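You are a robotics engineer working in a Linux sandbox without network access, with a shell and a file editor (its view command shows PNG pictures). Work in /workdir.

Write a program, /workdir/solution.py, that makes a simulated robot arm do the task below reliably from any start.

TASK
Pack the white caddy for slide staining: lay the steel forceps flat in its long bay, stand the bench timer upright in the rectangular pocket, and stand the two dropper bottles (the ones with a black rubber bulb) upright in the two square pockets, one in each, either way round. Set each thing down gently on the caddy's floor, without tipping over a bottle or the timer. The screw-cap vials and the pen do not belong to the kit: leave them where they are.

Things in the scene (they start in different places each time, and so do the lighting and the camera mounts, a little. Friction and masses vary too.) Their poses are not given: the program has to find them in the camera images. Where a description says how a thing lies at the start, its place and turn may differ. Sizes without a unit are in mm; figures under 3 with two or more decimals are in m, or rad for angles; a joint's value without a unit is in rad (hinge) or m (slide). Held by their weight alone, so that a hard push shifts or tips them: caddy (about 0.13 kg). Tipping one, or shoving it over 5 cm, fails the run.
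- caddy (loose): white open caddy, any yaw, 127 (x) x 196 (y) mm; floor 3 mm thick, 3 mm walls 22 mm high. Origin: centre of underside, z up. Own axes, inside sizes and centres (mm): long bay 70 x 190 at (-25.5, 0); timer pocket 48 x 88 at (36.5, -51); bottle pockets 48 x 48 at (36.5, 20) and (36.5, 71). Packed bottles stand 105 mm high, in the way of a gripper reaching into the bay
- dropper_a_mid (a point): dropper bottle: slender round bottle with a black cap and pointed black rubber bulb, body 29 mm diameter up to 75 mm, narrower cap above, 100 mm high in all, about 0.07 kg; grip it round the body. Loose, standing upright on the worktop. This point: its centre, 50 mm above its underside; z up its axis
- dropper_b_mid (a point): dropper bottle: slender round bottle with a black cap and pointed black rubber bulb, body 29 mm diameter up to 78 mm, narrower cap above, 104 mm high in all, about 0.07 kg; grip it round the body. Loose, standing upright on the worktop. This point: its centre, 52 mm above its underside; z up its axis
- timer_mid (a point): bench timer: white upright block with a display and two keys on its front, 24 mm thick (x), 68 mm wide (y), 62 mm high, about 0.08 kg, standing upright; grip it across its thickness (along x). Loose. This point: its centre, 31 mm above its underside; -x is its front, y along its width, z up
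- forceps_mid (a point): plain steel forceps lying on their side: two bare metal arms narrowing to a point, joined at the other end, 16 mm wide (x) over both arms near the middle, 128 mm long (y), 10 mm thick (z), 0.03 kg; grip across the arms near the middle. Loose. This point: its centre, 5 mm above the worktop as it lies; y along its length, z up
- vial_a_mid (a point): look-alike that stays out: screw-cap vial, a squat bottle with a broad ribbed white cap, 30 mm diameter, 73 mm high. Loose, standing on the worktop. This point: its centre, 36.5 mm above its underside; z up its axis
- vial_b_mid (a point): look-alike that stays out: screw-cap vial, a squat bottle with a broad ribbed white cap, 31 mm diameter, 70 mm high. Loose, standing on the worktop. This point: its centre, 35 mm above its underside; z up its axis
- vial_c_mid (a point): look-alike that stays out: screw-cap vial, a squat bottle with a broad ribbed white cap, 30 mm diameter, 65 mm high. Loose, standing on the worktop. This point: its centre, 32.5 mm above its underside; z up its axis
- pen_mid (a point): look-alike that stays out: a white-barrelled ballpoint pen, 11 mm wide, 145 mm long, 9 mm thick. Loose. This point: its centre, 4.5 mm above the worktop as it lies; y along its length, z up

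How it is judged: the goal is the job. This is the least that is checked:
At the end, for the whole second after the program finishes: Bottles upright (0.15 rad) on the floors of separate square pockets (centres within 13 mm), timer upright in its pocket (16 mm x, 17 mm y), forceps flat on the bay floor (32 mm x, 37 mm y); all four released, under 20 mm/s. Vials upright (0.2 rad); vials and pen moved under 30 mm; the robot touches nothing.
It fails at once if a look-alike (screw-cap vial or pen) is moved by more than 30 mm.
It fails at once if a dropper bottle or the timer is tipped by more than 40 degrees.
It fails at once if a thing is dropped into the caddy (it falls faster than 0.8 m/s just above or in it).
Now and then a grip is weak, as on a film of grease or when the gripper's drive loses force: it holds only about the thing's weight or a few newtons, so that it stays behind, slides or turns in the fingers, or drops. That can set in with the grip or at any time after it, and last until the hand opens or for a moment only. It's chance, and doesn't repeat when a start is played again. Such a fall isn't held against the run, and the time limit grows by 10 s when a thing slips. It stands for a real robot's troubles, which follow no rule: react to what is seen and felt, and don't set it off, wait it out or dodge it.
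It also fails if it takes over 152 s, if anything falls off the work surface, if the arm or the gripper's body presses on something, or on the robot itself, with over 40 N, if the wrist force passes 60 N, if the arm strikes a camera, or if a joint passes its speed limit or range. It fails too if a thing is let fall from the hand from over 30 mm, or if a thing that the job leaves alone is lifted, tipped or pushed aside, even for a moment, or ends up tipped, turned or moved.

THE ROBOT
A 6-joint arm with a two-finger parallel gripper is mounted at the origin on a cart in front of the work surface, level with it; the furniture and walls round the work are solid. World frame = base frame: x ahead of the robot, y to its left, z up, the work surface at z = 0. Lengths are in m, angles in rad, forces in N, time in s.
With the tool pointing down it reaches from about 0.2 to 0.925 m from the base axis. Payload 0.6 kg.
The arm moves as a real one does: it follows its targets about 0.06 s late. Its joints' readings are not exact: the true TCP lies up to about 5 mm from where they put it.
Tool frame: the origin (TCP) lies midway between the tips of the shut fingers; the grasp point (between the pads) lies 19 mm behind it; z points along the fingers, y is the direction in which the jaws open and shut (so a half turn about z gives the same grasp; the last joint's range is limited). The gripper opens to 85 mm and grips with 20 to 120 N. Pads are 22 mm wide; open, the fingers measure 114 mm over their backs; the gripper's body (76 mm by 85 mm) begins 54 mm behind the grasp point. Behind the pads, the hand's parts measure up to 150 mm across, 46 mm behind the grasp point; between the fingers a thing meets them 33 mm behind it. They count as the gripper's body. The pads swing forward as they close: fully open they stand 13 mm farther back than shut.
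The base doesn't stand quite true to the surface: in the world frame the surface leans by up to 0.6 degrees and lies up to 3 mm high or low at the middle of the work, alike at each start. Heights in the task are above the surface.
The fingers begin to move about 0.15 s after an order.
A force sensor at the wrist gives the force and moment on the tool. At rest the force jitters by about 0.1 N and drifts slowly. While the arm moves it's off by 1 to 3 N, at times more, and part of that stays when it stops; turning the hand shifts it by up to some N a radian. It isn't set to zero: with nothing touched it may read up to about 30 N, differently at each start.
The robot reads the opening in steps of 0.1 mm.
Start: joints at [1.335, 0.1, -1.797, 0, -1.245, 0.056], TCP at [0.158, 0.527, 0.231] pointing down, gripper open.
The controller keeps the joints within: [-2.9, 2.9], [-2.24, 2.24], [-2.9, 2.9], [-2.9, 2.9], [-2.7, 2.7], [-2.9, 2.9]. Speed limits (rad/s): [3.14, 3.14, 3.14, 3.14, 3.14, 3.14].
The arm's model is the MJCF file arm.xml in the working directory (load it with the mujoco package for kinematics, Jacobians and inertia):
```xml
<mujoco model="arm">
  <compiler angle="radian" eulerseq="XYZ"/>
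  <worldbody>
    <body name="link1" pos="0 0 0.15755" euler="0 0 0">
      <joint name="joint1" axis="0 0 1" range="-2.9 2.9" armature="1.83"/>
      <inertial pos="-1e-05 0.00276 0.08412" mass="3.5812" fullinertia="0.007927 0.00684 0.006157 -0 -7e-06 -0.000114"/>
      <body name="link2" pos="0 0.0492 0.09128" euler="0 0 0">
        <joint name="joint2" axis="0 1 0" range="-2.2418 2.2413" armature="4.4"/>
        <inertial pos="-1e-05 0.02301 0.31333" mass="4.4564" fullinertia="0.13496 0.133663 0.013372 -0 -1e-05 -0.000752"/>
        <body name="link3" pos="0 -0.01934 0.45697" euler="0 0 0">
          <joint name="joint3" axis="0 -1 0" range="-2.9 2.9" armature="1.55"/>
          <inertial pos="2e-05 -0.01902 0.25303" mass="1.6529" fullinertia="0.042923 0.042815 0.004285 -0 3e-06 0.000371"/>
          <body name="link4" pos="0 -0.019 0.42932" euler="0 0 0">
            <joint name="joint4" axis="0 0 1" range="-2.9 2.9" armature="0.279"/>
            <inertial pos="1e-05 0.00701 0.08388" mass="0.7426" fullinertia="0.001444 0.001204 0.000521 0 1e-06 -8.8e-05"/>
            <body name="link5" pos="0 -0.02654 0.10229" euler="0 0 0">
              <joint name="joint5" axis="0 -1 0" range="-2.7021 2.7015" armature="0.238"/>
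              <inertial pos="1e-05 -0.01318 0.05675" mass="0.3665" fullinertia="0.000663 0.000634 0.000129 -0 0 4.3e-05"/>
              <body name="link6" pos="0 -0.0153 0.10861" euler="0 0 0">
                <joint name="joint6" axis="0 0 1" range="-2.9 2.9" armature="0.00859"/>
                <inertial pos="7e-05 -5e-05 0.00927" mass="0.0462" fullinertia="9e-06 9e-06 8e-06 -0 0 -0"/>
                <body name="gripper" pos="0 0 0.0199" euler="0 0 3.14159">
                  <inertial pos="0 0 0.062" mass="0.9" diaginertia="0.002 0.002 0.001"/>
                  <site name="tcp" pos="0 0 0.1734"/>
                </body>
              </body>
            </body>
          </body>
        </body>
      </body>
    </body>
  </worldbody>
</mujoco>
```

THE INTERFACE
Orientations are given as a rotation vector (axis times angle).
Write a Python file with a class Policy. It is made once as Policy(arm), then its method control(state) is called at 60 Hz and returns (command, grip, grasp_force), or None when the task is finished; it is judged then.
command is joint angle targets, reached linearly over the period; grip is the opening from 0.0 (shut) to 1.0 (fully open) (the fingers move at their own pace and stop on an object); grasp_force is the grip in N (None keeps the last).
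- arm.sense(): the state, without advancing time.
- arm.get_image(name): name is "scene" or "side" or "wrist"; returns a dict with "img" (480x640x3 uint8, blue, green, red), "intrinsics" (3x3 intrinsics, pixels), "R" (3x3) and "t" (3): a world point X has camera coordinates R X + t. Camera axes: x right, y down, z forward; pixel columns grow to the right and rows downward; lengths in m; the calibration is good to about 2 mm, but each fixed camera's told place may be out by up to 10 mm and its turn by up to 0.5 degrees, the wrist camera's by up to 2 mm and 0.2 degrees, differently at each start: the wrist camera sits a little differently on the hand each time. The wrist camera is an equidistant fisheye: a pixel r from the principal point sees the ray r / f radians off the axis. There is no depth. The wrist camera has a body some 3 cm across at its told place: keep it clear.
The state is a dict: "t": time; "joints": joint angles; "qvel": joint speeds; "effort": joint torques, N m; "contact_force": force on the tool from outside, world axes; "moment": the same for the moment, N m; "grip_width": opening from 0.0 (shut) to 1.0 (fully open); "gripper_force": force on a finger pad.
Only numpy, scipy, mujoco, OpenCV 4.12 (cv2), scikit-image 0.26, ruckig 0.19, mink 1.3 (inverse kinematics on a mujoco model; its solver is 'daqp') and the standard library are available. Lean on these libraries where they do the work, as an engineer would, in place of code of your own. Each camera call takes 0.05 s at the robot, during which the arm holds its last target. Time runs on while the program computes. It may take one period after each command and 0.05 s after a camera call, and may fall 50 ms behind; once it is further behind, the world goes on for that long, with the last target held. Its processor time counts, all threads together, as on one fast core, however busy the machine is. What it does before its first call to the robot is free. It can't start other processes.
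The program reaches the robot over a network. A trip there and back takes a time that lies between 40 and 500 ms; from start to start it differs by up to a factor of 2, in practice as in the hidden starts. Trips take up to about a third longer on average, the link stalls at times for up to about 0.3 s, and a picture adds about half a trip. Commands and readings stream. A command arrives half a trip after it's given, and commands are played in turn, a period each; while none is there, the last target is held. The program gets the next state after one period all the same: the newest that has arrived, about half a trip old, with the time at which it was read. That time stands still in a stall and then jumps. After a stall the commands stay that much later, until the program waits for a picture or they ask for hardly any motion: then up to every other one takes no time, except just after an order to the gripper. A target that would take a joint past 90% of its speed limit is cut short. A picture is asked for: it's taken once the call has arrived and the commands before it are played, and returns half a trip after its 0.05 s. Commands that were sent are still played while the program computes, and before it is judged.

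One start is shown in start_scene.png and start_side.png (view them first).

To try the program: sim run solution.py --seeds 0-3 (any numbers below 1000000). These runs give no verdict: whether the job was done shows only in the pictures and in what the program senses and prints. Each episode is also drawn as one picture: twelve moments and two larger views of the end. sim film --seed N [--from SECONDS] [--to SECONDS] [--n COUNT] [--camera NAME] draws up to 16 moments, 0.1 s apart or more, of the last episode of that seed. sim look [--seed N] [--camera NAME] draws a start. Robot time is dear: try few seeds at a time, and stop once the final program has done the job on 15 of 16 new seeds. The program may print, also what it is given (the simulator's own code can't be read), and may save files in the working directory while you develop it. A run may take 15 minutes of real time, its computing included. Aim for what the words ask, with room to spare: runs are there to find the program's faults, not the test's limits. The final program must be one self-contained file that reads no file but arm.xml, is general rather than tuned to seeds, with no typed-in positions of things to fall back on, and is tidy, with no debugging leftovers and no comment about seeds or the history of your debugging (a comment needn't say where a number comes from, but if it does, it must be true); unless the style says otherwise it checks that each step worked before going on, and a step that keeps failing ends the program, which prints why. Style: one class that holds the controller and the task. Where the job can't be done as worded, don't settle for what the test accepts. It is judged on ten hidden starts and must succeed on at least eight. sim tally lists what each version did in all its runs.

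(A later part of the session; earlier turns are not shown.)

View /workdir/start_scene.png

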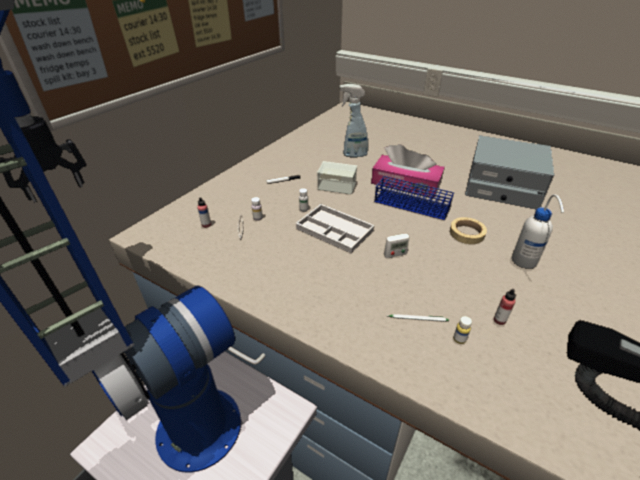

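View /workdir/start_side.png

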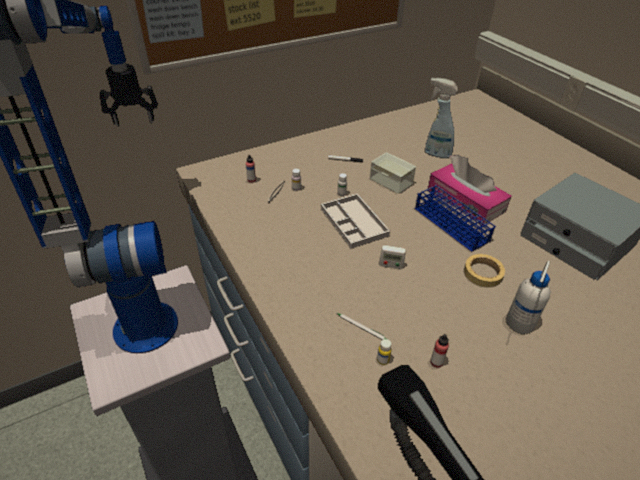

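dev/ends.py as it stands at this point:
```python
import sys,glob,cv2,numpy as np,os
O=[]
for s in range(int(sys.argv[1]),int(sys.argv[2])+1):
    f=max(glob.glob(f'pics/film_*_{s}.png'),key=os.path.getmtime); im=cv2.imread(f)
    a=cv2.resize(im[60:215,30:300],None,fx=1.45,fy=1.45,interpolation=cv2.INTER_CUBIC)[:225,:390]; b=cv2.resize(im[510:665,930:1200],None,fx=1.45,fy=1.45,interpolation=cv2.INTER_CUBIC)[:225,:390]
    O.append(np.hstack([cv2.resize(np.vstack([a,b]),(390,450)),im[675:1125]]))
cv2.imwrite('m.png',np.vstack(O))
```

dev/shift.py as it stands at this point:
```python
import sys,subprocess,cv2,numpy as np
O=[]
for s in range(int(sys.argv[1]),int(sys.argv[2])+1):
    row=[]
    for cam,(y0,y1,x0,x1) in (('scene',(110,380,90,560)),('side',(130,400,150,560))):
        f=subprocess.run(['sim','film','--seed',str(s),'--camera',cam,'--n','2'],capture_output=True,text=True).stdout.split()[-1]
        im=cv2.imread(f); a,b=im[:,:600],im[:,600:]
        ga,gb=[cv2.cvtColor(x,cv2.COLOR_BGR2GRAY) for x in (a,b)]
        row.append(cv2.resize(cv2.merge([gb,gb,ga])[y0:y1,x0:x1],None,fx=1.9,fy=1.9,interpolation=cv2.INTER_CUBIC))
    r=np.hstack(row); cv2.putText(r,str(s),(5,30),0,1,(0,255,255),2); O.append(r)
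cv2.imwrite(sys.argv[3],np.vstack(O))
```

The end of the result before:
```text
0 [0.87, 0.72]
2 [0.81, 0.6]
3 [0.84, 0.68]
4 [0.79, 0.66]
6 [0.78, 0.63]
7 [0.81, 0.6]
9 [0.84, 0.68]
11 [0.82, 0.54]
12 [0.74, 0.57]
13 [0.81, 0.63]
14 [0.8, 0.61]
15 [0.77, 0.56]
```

```bash
cd /workdir && md5sum solution.py && sim run solution.py --seeds 151,160-163 | grep -v drawn; sim tally | tail -1; python dev/ends.py 160 163; python dev/shift.py 151 151 d.png
```

View /workdir/m.png

View /workdir/d.png

```text
108525286e6b0d7a8c2826518e496a90  solution.py
seed 151: ran (104.53 s, 5.14 s of it while the program computed)
  peaks (forces smoothed over 0.04 s; joint_speed as a share of its limit): {'wrist_N': 8.55, 'joint_speed': 0.32}
  printed:
      36.8 s  forceps: packed, (0.6, -1.3) mm from the middle of its place
      60.7 s  timer: packed, (-0.3, -0.7) mm from the middle of its place
      80.8 s  dropper 1: packed, (0.3, -0.7) mm from the middle of its place
     102.9 s  dropper 2: packed, (0.7, -0.5) mm from the middle of its place
seed 160: ran (116.59 s, 6.39 s of it while the program computed)
  peaks (forces smoothed over 0.04 s; joint_speed as a share of its limit): {'wrist_N': 7.27, 'joint_speed': 0.49}
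  printed:
      36.7 s  forceps: packed, (-1.2, -1.5) mm from the middle of its place
      56.1 s  timer: packed, (1.8, -0.0) mm from the middle of its place
      74.2 s  dropper 1: packed, (-0.3, -0.4) mm from the middle of its place
      79.9 s  the grip on the dropper 2 gives way
      84.3 s  dropper 2: it had to be put down
      91.6 s  the grip on the dropper 2 gives way
      98.2 s  dropper 2: it had to be put down
     106.4 s  the grip on the dropper 2 gives way
     114.9 s  dropper 2: packed, (-0.7, -1.0) mm from the middle of its place
seed 161: ran (95.93 s, 4.71 s of it while the program computed)
  peaks (forces smoothed over 0.04 s; joint_speed as a share of its limit): {'wrist_N': 8.43, 'joint_speed': 0.4}
  printed:
      36.5 s  forceps: packed, (0.9, -1.4) mm from the middle of its place
      57.5 s  timer: packed, (-0.1, -0.1) mm from the middle of its place
      75.5 s  dropper 1: packed, (0.1, 0.9) mm from the middle of its place
      94.3 s  dropper 2: packed, (-0.1, 0.4) mm from the middle of its place
seed 162: ran (94.56 s, 4.6 s of it while the program computed)
  peaks (forces smoothed over 0.04 s; joint_speed as a share of its limit): {'wrist_N': 7.17, 'joint_speed': 0.39}
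  printed:
      35.4 s  forceps: packed, (-0.6, -0.8) mm from the middle of its place
      54.0 s  timer: packed, (1.0, 0.2) mm from the middle of its place
      74.0 s  dropper 1: packed, (-0.4, -1.3) mm from the middle of its place
      93.0 s  dropper 2: packed, (-0.2, -0.3) mm from the middle of its place
seed 163: ran (89.31 s, 3.46 s of it while the program computed)
  peaks (forces smoothed over 0.04 s; joint_speed as a share of its limit): {'wrist_N': 8.41, 'joint_speed': 0.44}
  printed:
      32.6 s  forceps: packed, (-0.6, 1.0) mm from the middle of its place
      51.5 s  timer: packed, (1.8, -0.5) mm from the middle of its place
      70.3 s  dropper 1: packed, (0.4, 0.1) mm from the middle of its place
      87.8 s  dropper 2: packed, (0.3, -1.1) mm from the middle of its place
5 run
version 19, solution.py as it stands: 5 runs, on seeds 151,160-163; peak wrist force 9 N, highest fall 0 mm, largest shift of a thing to be left alone 0 mm
```

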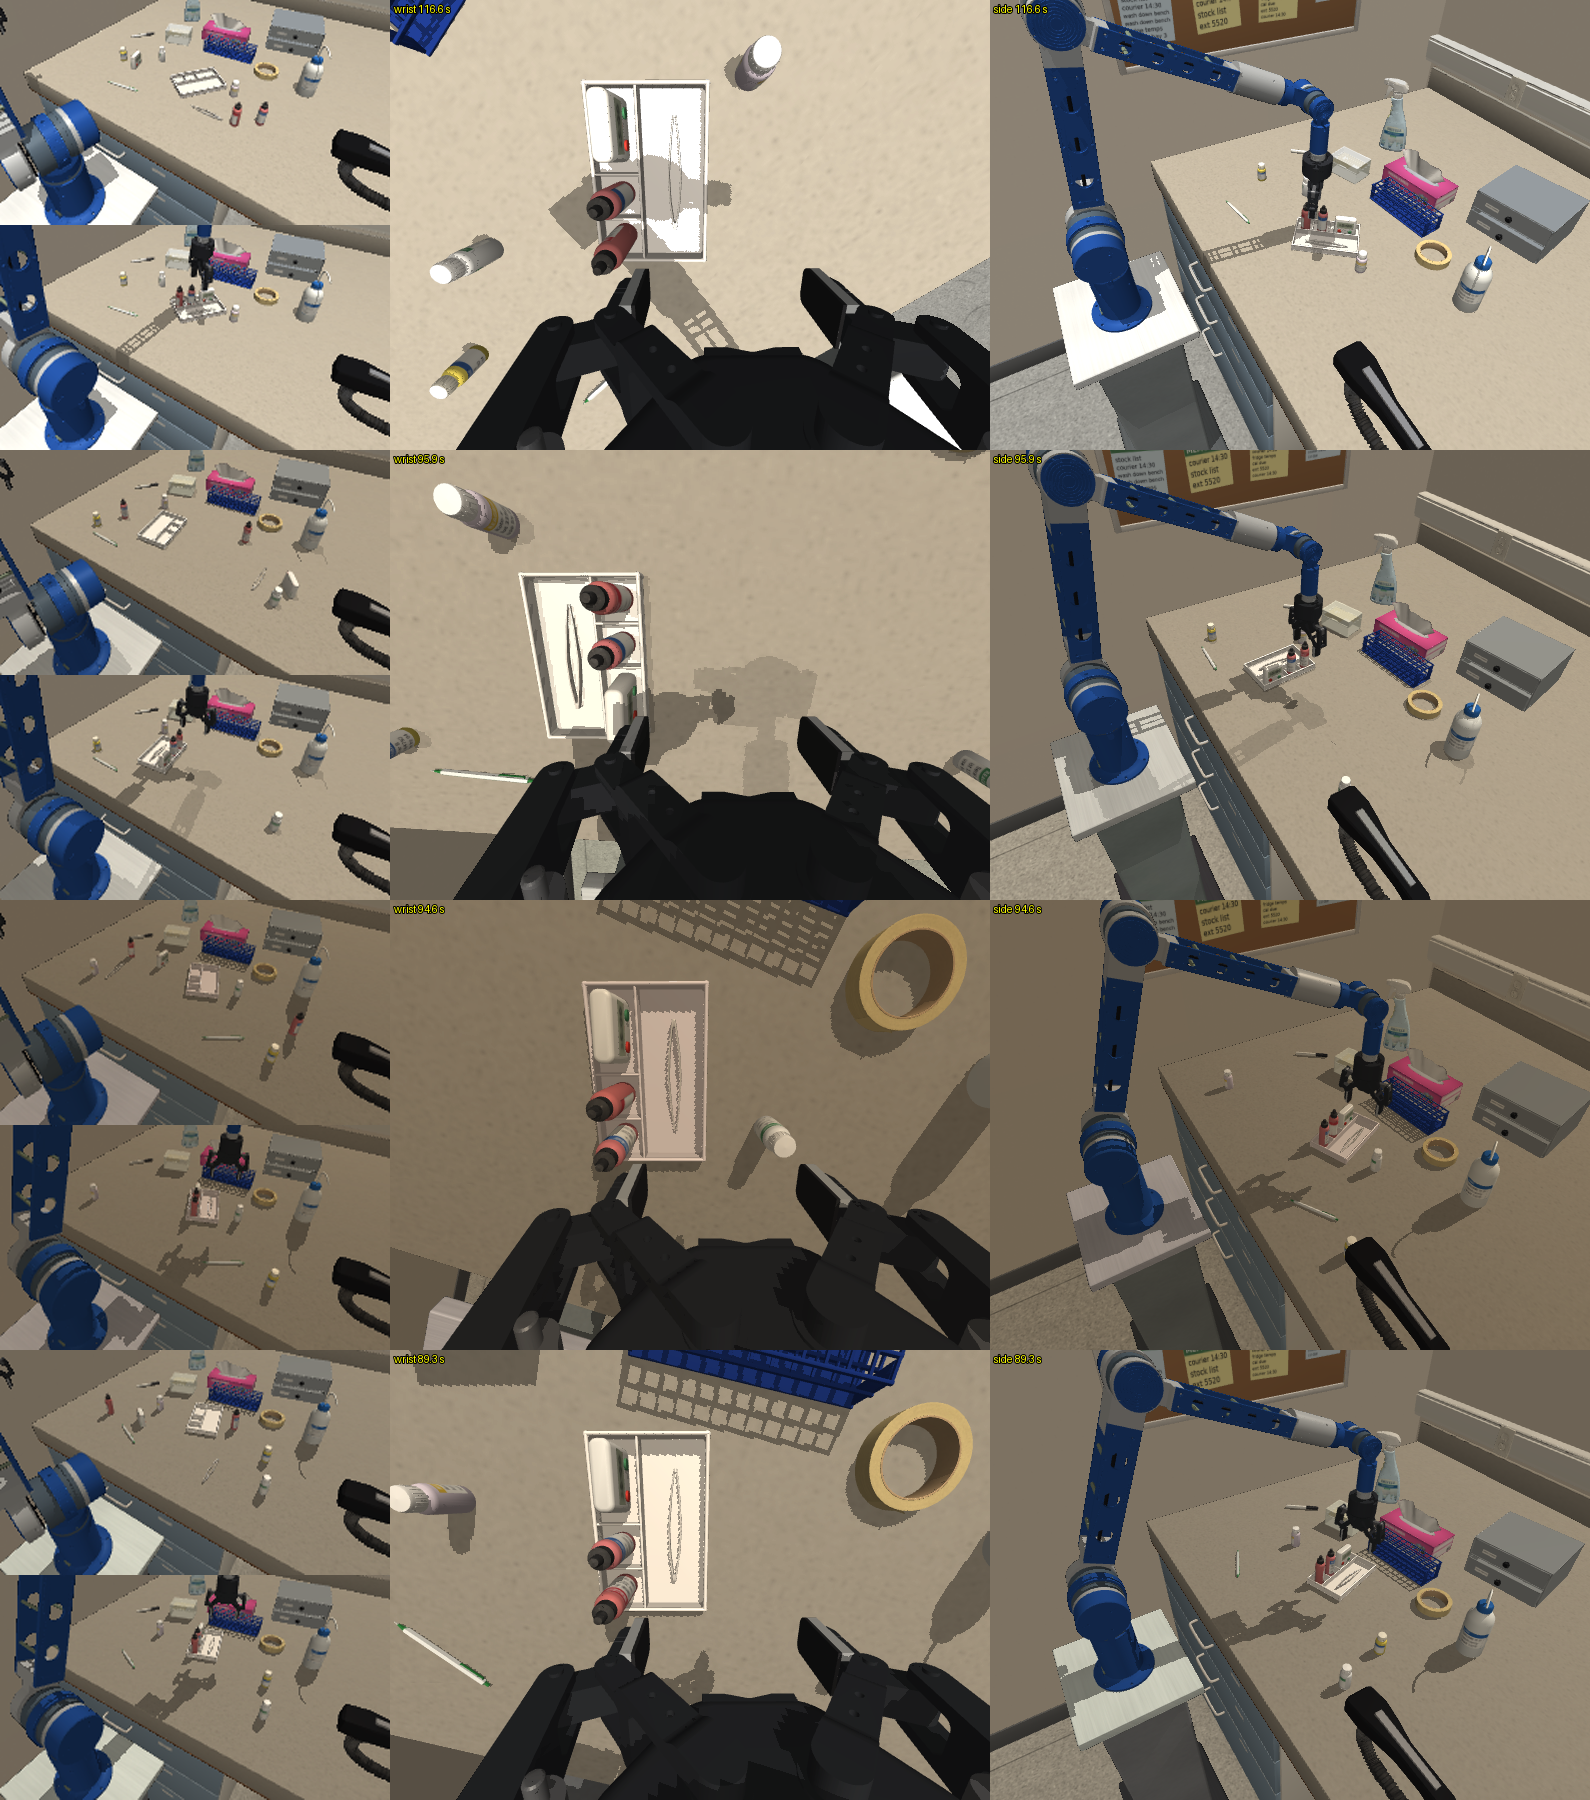

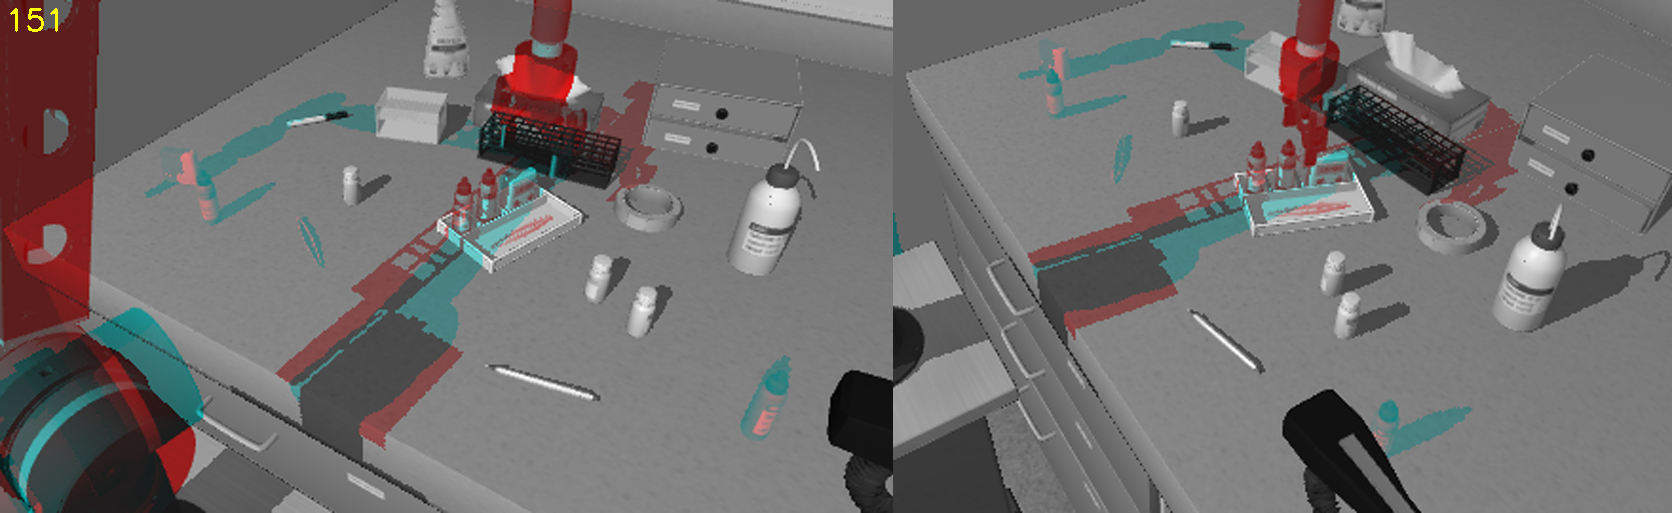

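```bash
cd /workdir && sim run solution.py --seeds 164-167 | grep -v drawn; sim tally | tail -1; python dev/ends.py 164 167
```

View /workdir/m.png

```text
seed 164: ran (120.27 s, 5.81 s of it while the program computed)
  peaks (forces smoothed over 0.04 s; joint_speed as a share of its limit): {'wrist_N': 15.7, 'joint_speed': 0.42}
  printed:
      36.1 s  forceps: packed, (1.9, 1.3) mm from the middle of its place
      42.3 s  the grip on the timer gives way
      44.6 s  timer: it had to be put down
      50.3 s  the grip on the timer gives way
      52.3 s  timer: it had to be put down
      58.4 s  the grip on the timer gives way
      60.9 s  timer: it had to be put down
      79.6 s  timer: packed, (-0.0, 0.2) mm from the middle of its place
      97.3 s  dropper 1: packed, (0.2, 0.2) mm from the middle of its place
     118.6 s  dropper 2: packed, (0.3, 0.2) mm from the middle of its place
seed 165: ran (99.72 s, 5.32 s of it while the program computed)
  peaks (forces smoothed over 0.04 s; joint_speed as a share of its limit): {'wrist_N': 7.48, 'joint_speed': 0.45}
  printed:
      35.9 s  forceps: packed, (-1.1, -0.4) mm from the middle of its place
      57.0 s  timer: packed, (-2.5, 0.2) mm from the middle of its place
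      79.4 s  dropper 1: packed, (-0.4, -0.3) mm from the middle of its place
      98.2 s  dropper 2: packed, (-0.5, 0.4) mm from the middle of its place
seed 166: ran (94.36 s, 4.57 s of it while the program computed)
  peaks (forces smoothed over 0.04 s; joint_speed as a share of its limit): {'wrist_N': 6.38, 'joint_speed': 0.31}
  printed:
      37.2 s  forceps: packed, (1.7, -1.1) mm from the middle of its place
      55.9 s  timer: packed, (-0.1, -0.6) mm from the middle of its place
      75.5 s  dropper 1: packed, (0.3, 0.1) mm from the middle of its place
      92.8 s  dropper 2: packed, (0.4, 0.9) mm from the middle of its place
seed 167: ran (109.99 s, 6.99 s of it while the program computed)
  peaks (forces smoothed over 0.04 s; joint_speed as a share of its limit): {'wrist_N': 9.76, 'joint_speed': 0.35}
  printed:
      40.7 s  forceps: packed, (0.5, -0.4) mm from the middle of its place
      61.0 s  timer: packed, (-0.9, -1.3) mm from the middle of its place
      68.3 s  the grip on the dropper 1 gives way
      73.7 s  dropper 1: it had to be put down
      90.5 s  dropper 1: packed, (-0.0, 0.8) mm from the middle of its place
     108.4 s  dropper 2: packed, (-0.1, 1.2) mm from the middle of its place
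4 run
version 19, solution.py as it stands: 9 runs, on seeds 151,160-167; peak wrist force 16 N, highest fall 0 mm, largest shift of a thing to be left alone 0 mm
```

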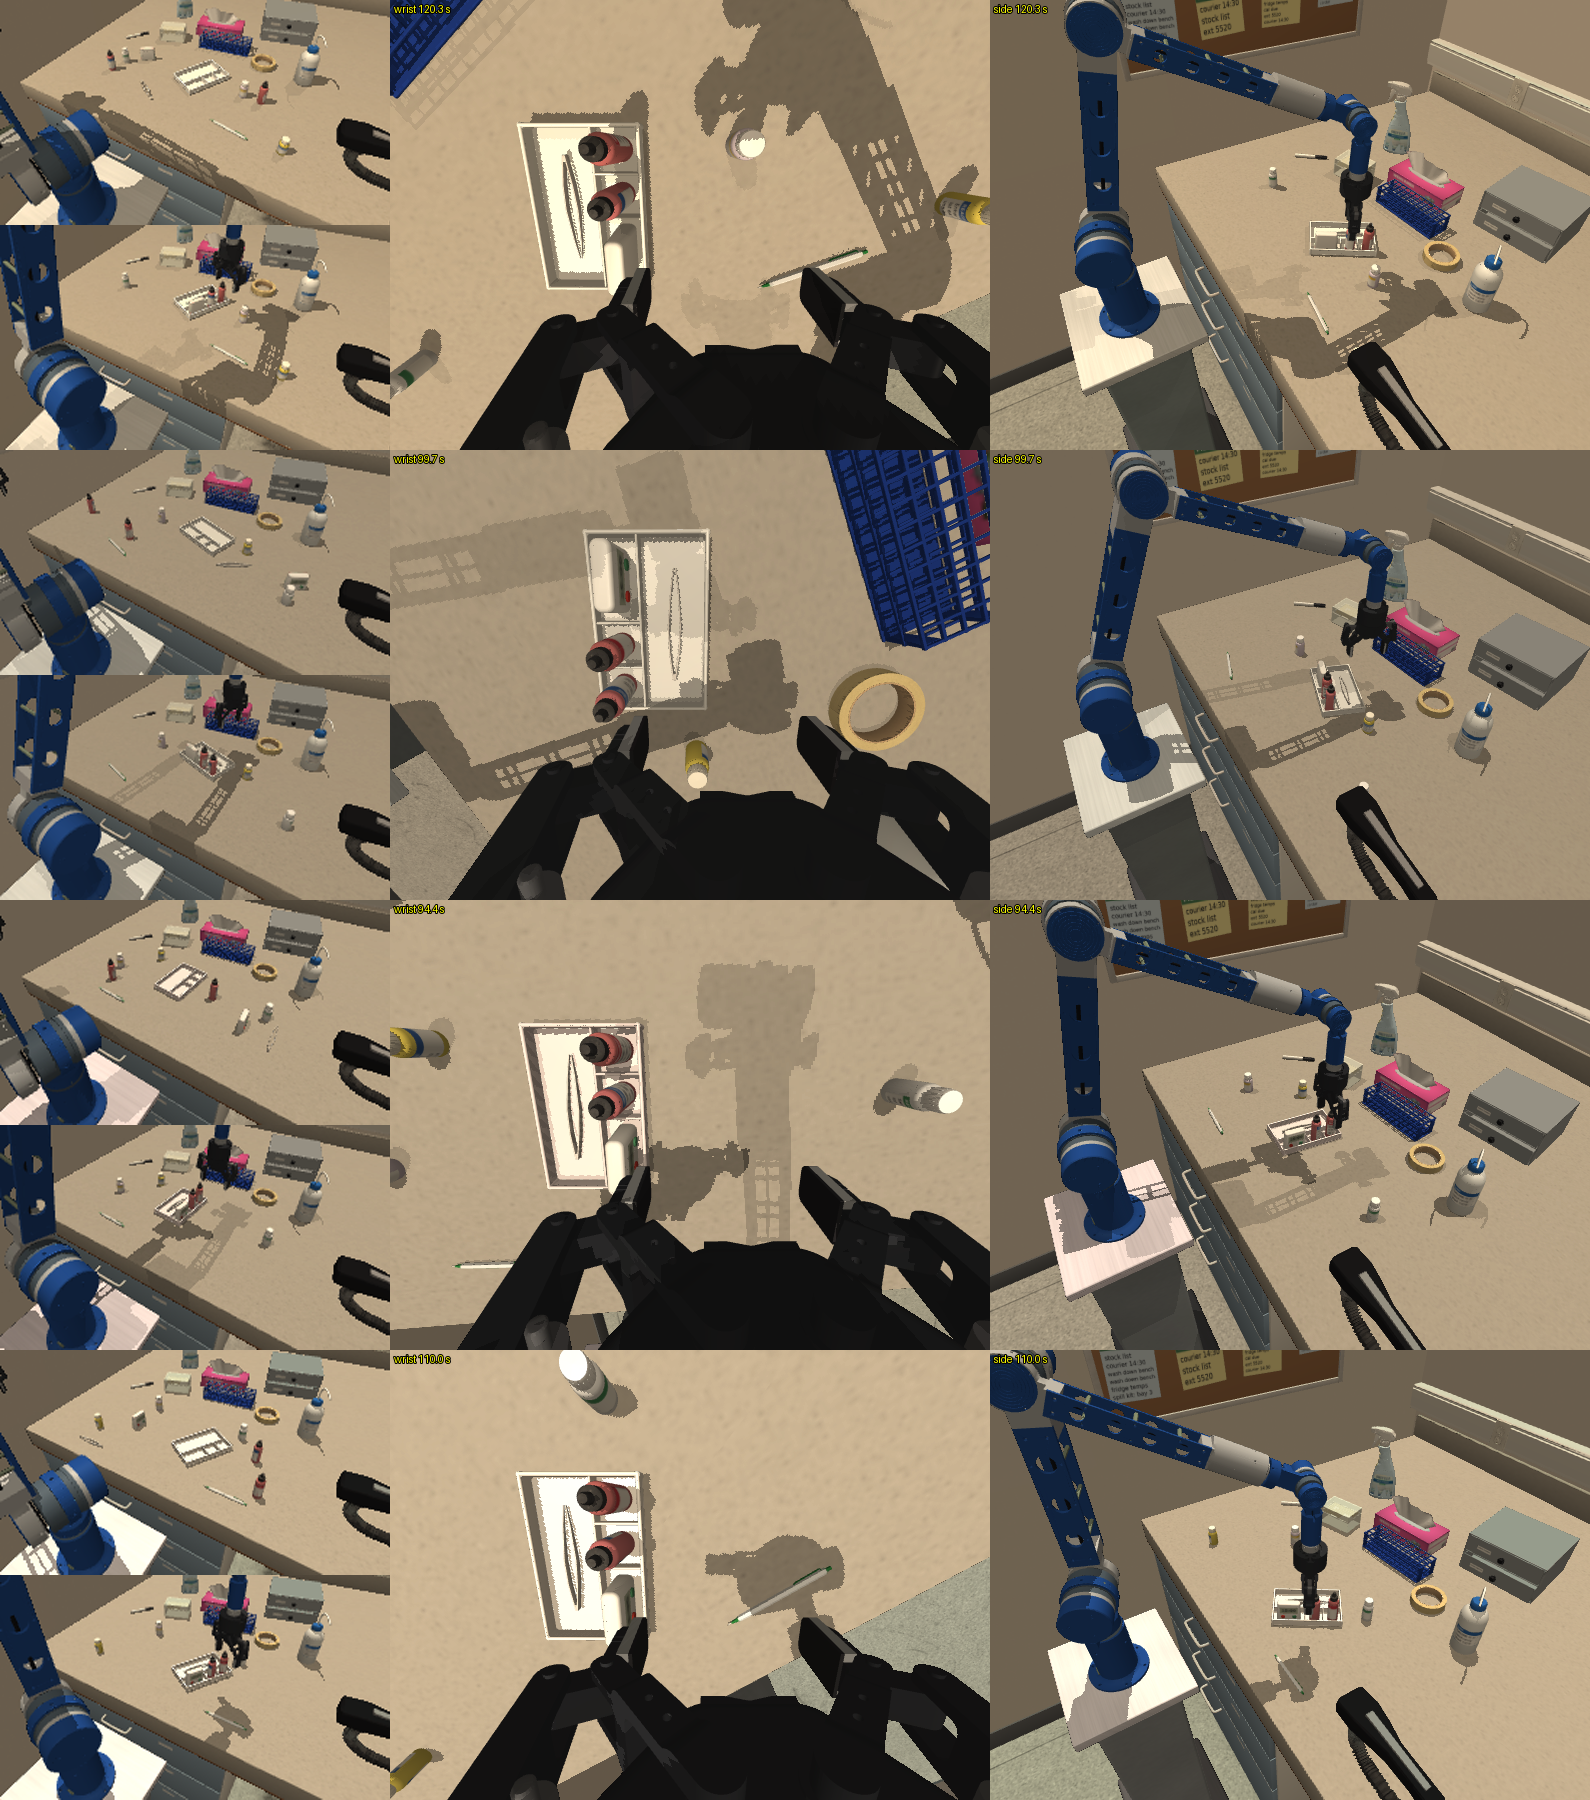

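```bash
cd /workdir && sim run solution.py --seeds 168-171 | grep -v drawn; sim tally | tail -1; python dev/ends.py 168 171
```

View /workdir/m.png

```text
seed 168: ran (95.53 s, 4.53 s of it while the program computed)
  peaks (forces smoothed over 0.04 s; joint_speed as a share of its limit): {'wrist_N': 9.54, 'joint_speed': 0.41}
  printed:
      32.3 s  forceps: packed, (-3.0, -1.2) mm from the middle of its place
      54.1 s  timer: packed, (-1.7, 0.9) mm from the middle of its place
      72.6 s  dropper 1: packed, (-1.7, -0.8) mm from the middle of its place
      94.0 s  dropper 2: packed, (-1.1, -0.2) mm from the middle of its place
seed 169: ran (96.53 s, 4.71 s of it while the program computed)
  peaks (forces smoothed over 0.04 s; joint_speed as a share of its limit): {'wrist_N': 14.05, 'joint_speed': 0.38}
  printed:
      35.7 s  forceps: packed, (0.1, -2.5) mm from the middle of its place
      55.0 s  timer: packed, (-1.6, 0.0) mm from the middle of its place
      73.5 s  dropper 1: packed, (0.3, -1.0) mm from the middle of its place
      95.0 s  dropper 2: packed, (0.6, -0.8) mm from the middle of its place
seed 170: ran (94.39 s, 5.03 s of it while the program computed)
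  peaks (forces smoothed over 0.04 s; joint_speed as a share of its limit): {'wrist_N': 8.04, 'joint_speed': 0.5}
  printed:
      34.8 s  forceps: packed, (0.3, 0.8) mm from the middle of its place
      55.3 s  timer: packed, (1.6, 0.7) mm from the middle of its place
      74.1 s  dropper 1: packed, (-0.1, -0.7) mm from the middle of its place
      92.8 s  dropper 2: packed, (0.2, -0.5) mm from the middle of its place
seed 171: ran (98.2 s, 7.07 s of it while the program computed)
  peaks (forces smoothed over 0.04 s; joint_speed as a share of its limit): {'wrist_N': 9.42, 'joint_speed': 0.47}
  printed:
      37.9 s  forceps: packed, (0.5, -1.9) mm from the middle of its place
      56.1 s  timer: packed, (1.3, -0.7) mm from the middle of its place
      76.8 s  dropper 1: packed, (-0.2, 0.4) mm from the middle of its place
      96.6 s  dropper 2: packed, (-0.2, 1.7) mm from the middle of its place
4 run
version 19, solution.py as it stands: 13 runs, on seeds 151,160-171; peak wrist force 16 N, highest fall 0 mm, largest shift of a thing to be left alone 0 mm
```

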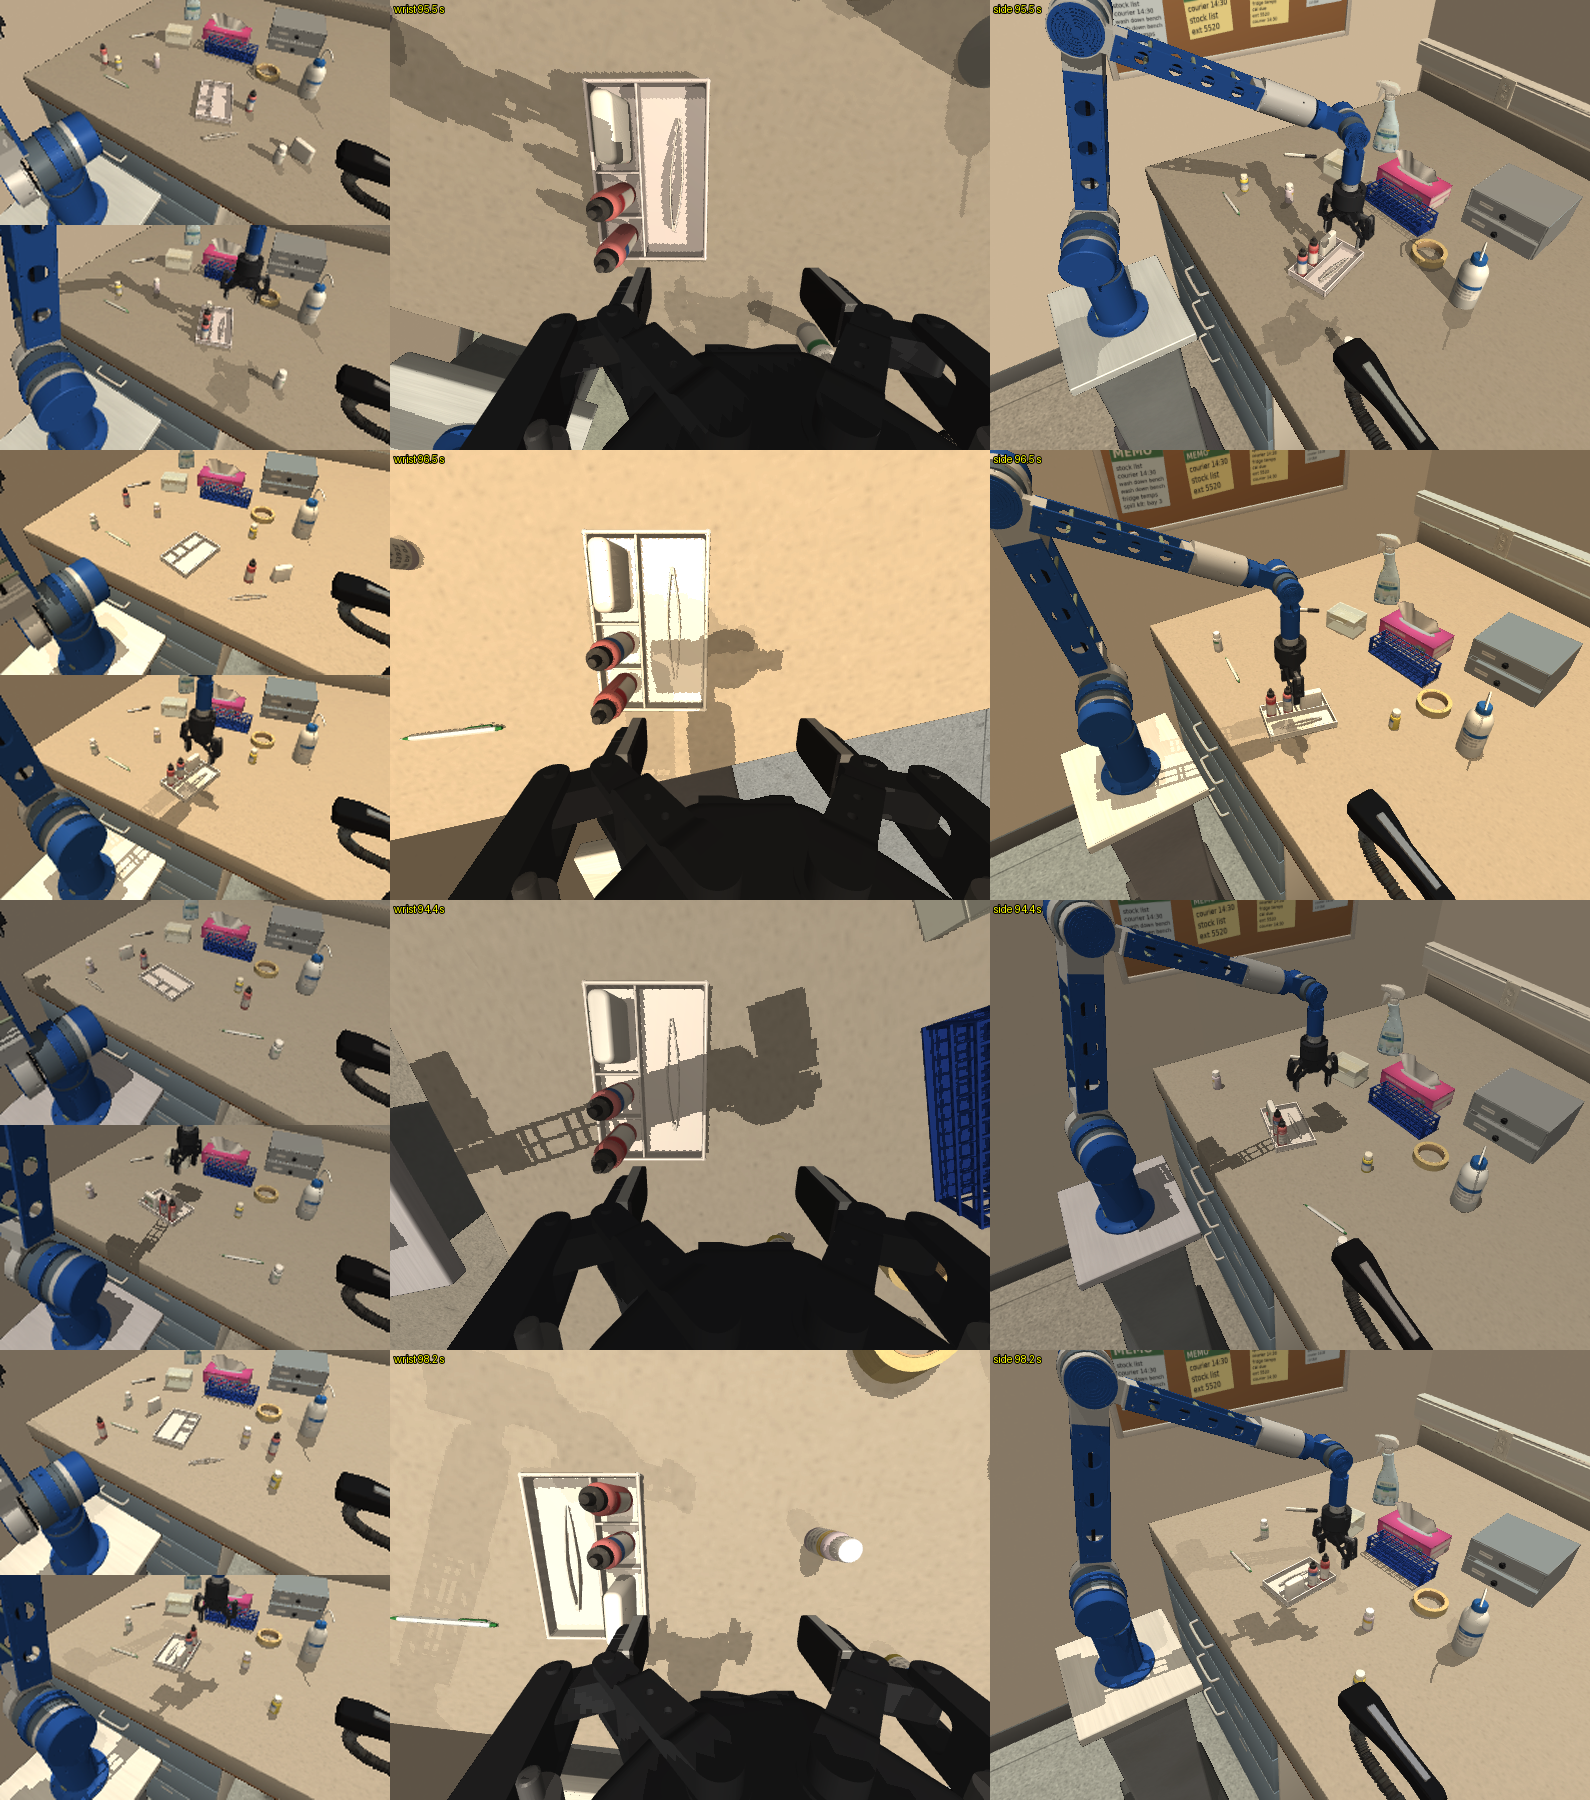

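```bash
cd /workdir && sim run solution.py --seeds 172-175 | grep -v drawn; sim tally | tail -1; python dev/ends.py 172 175; md5sum solution.py; python - <<'E'
import ast,re
s=open('solution.py').read(); t=ast.parse(s)
names=[n.name for n in ast.walk(t) if isinstance(n,ast.FunctionDef)]+[x.id for n in t.body if isinstance(n,ast.Assign) for x in ast.walk(n.targets[0]) if isinstance(x,ast.Name)]
print('unused:',[n for n in names if len(re.findall(r'\b'+n+r'\b',s))<2]); print(re.findall(r'.*(?:seed|debug|open\().*',s,re.I), len(s.splitlines()))
E
```

View /workdir/m.png

```text
seed 172: ran (98.54 s, 5.47 s of it while the program computed)
  peaks (forces smoothed over 0.04 s; joint_speed as a share of its limit): {'wrist_N': 11.25, 'joint_speed': 0.53}
  printed:
      36.6 s  forceps: packed, (0.2, 0.9) mm from the middle of its place
      57.0 s  timer: packed, (2.1, -0.2) mm from the middle of its place
      76.9 s  dropper 1: packed, (-0.3, 0.3) mm from the middle of its place
      96.9 s  dropper 2: packed, (0.2, 1.5) mm from the middle of its place
seed 173: ran (101.92 s, 4.92 s of it while the program computed)
  peaks (forces smoothed over 0.04 s; joint_speed as a share of its limit): {'wrist_N': 8.91, 'joint_speed': 0.43}
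  printed:
      35.6 s  forceps: packed, (1.5, 1.5) mm from the middle of its place
      57.5 s  timer: packed, (0.4, -0.2) mm from the middle of its place
      79.8 s  dropper 1: packed, (1.5, 1.2) mm from the middle of its place
     100.3 s  dropper 2: packed, (1.5, 0.3) mm from the middle of its place
seed 174: ran (108.57 s, 4.89 s of it while the program computed)
  peaks (forces smoothed over 0.04 s; joint_speed as a share of its limit): {'wrist_N': 9.64, 'joint_speed': 0.48}
  printed:
      37.9 s  forceps: packed, (0.6, 0.8) mm from the middle of its place
      58.8 s  timer: packed, (1.3, 0.7) mm from the middle of its place
      80.0 s  dropper 1: packed, (0.4, 1.3) mm from the middle of its place
      86.5 s  the grip on the dropper 2 gives way
      89.3 s  dropper 2: it had to be put down
     106.8 s  dropper 2: packed, (0.4, 0.6) mm from the middle of its place
seed 175: ran (109.0 s, 4.49 s of it while the program computed)
  peaks (forces smoothed over 0.04 s; joint_speed as a share of its limit): {'wrist_N': 7.86, 'joint_speed': 0.49}
  printed:
      37.3 s  forceps: packed, (1.1, -2.2) mm from the middle of its place
      43.7 s  the grip on the timer gives way
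      46.9 s  timer: it had to be put down
      67.5 s  timer: packed, (0.6, 1.0) mm from the middle of its place
      86.1 s  dropper 1: packed, (0.2, 0.9) mm from the middle of its place
     107.4 s  dropper 2: packed, (0.1, -0.4) mm from the middle of its place
4 run
version 19, solution.py as it stands: 17 runs, on seeds 151,160-175; peak wrist force 16 N, highest fall 0 mm, largest shift of a thing to be left alone 0 mm
108525286e6b0d7a8c2826518e496a90  solution.py
unused: ['__init__']
[] 1168
```

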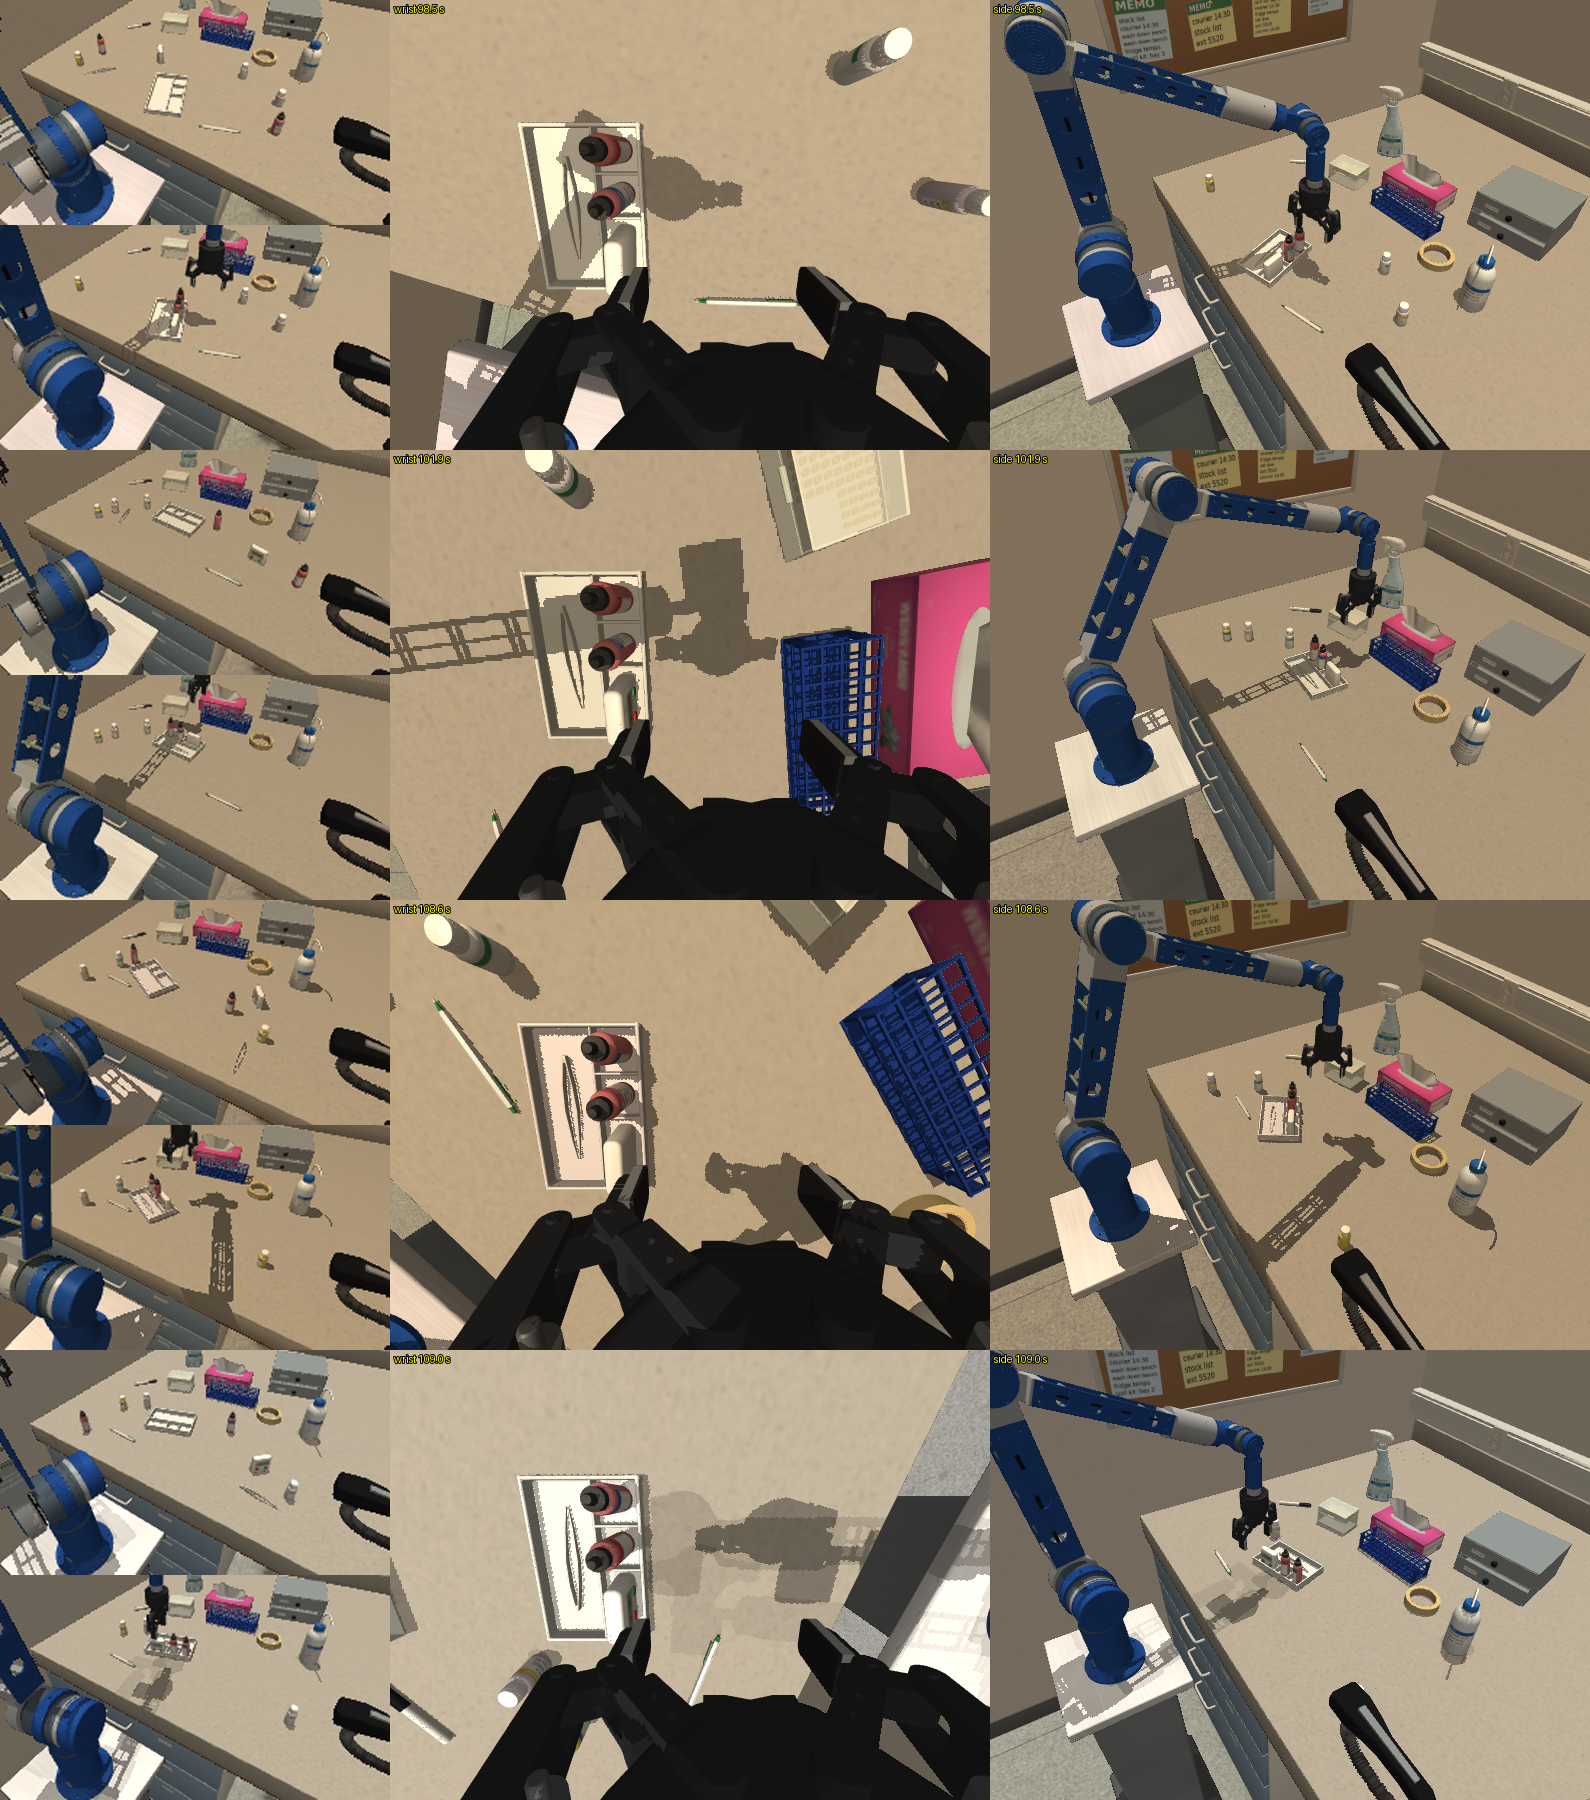

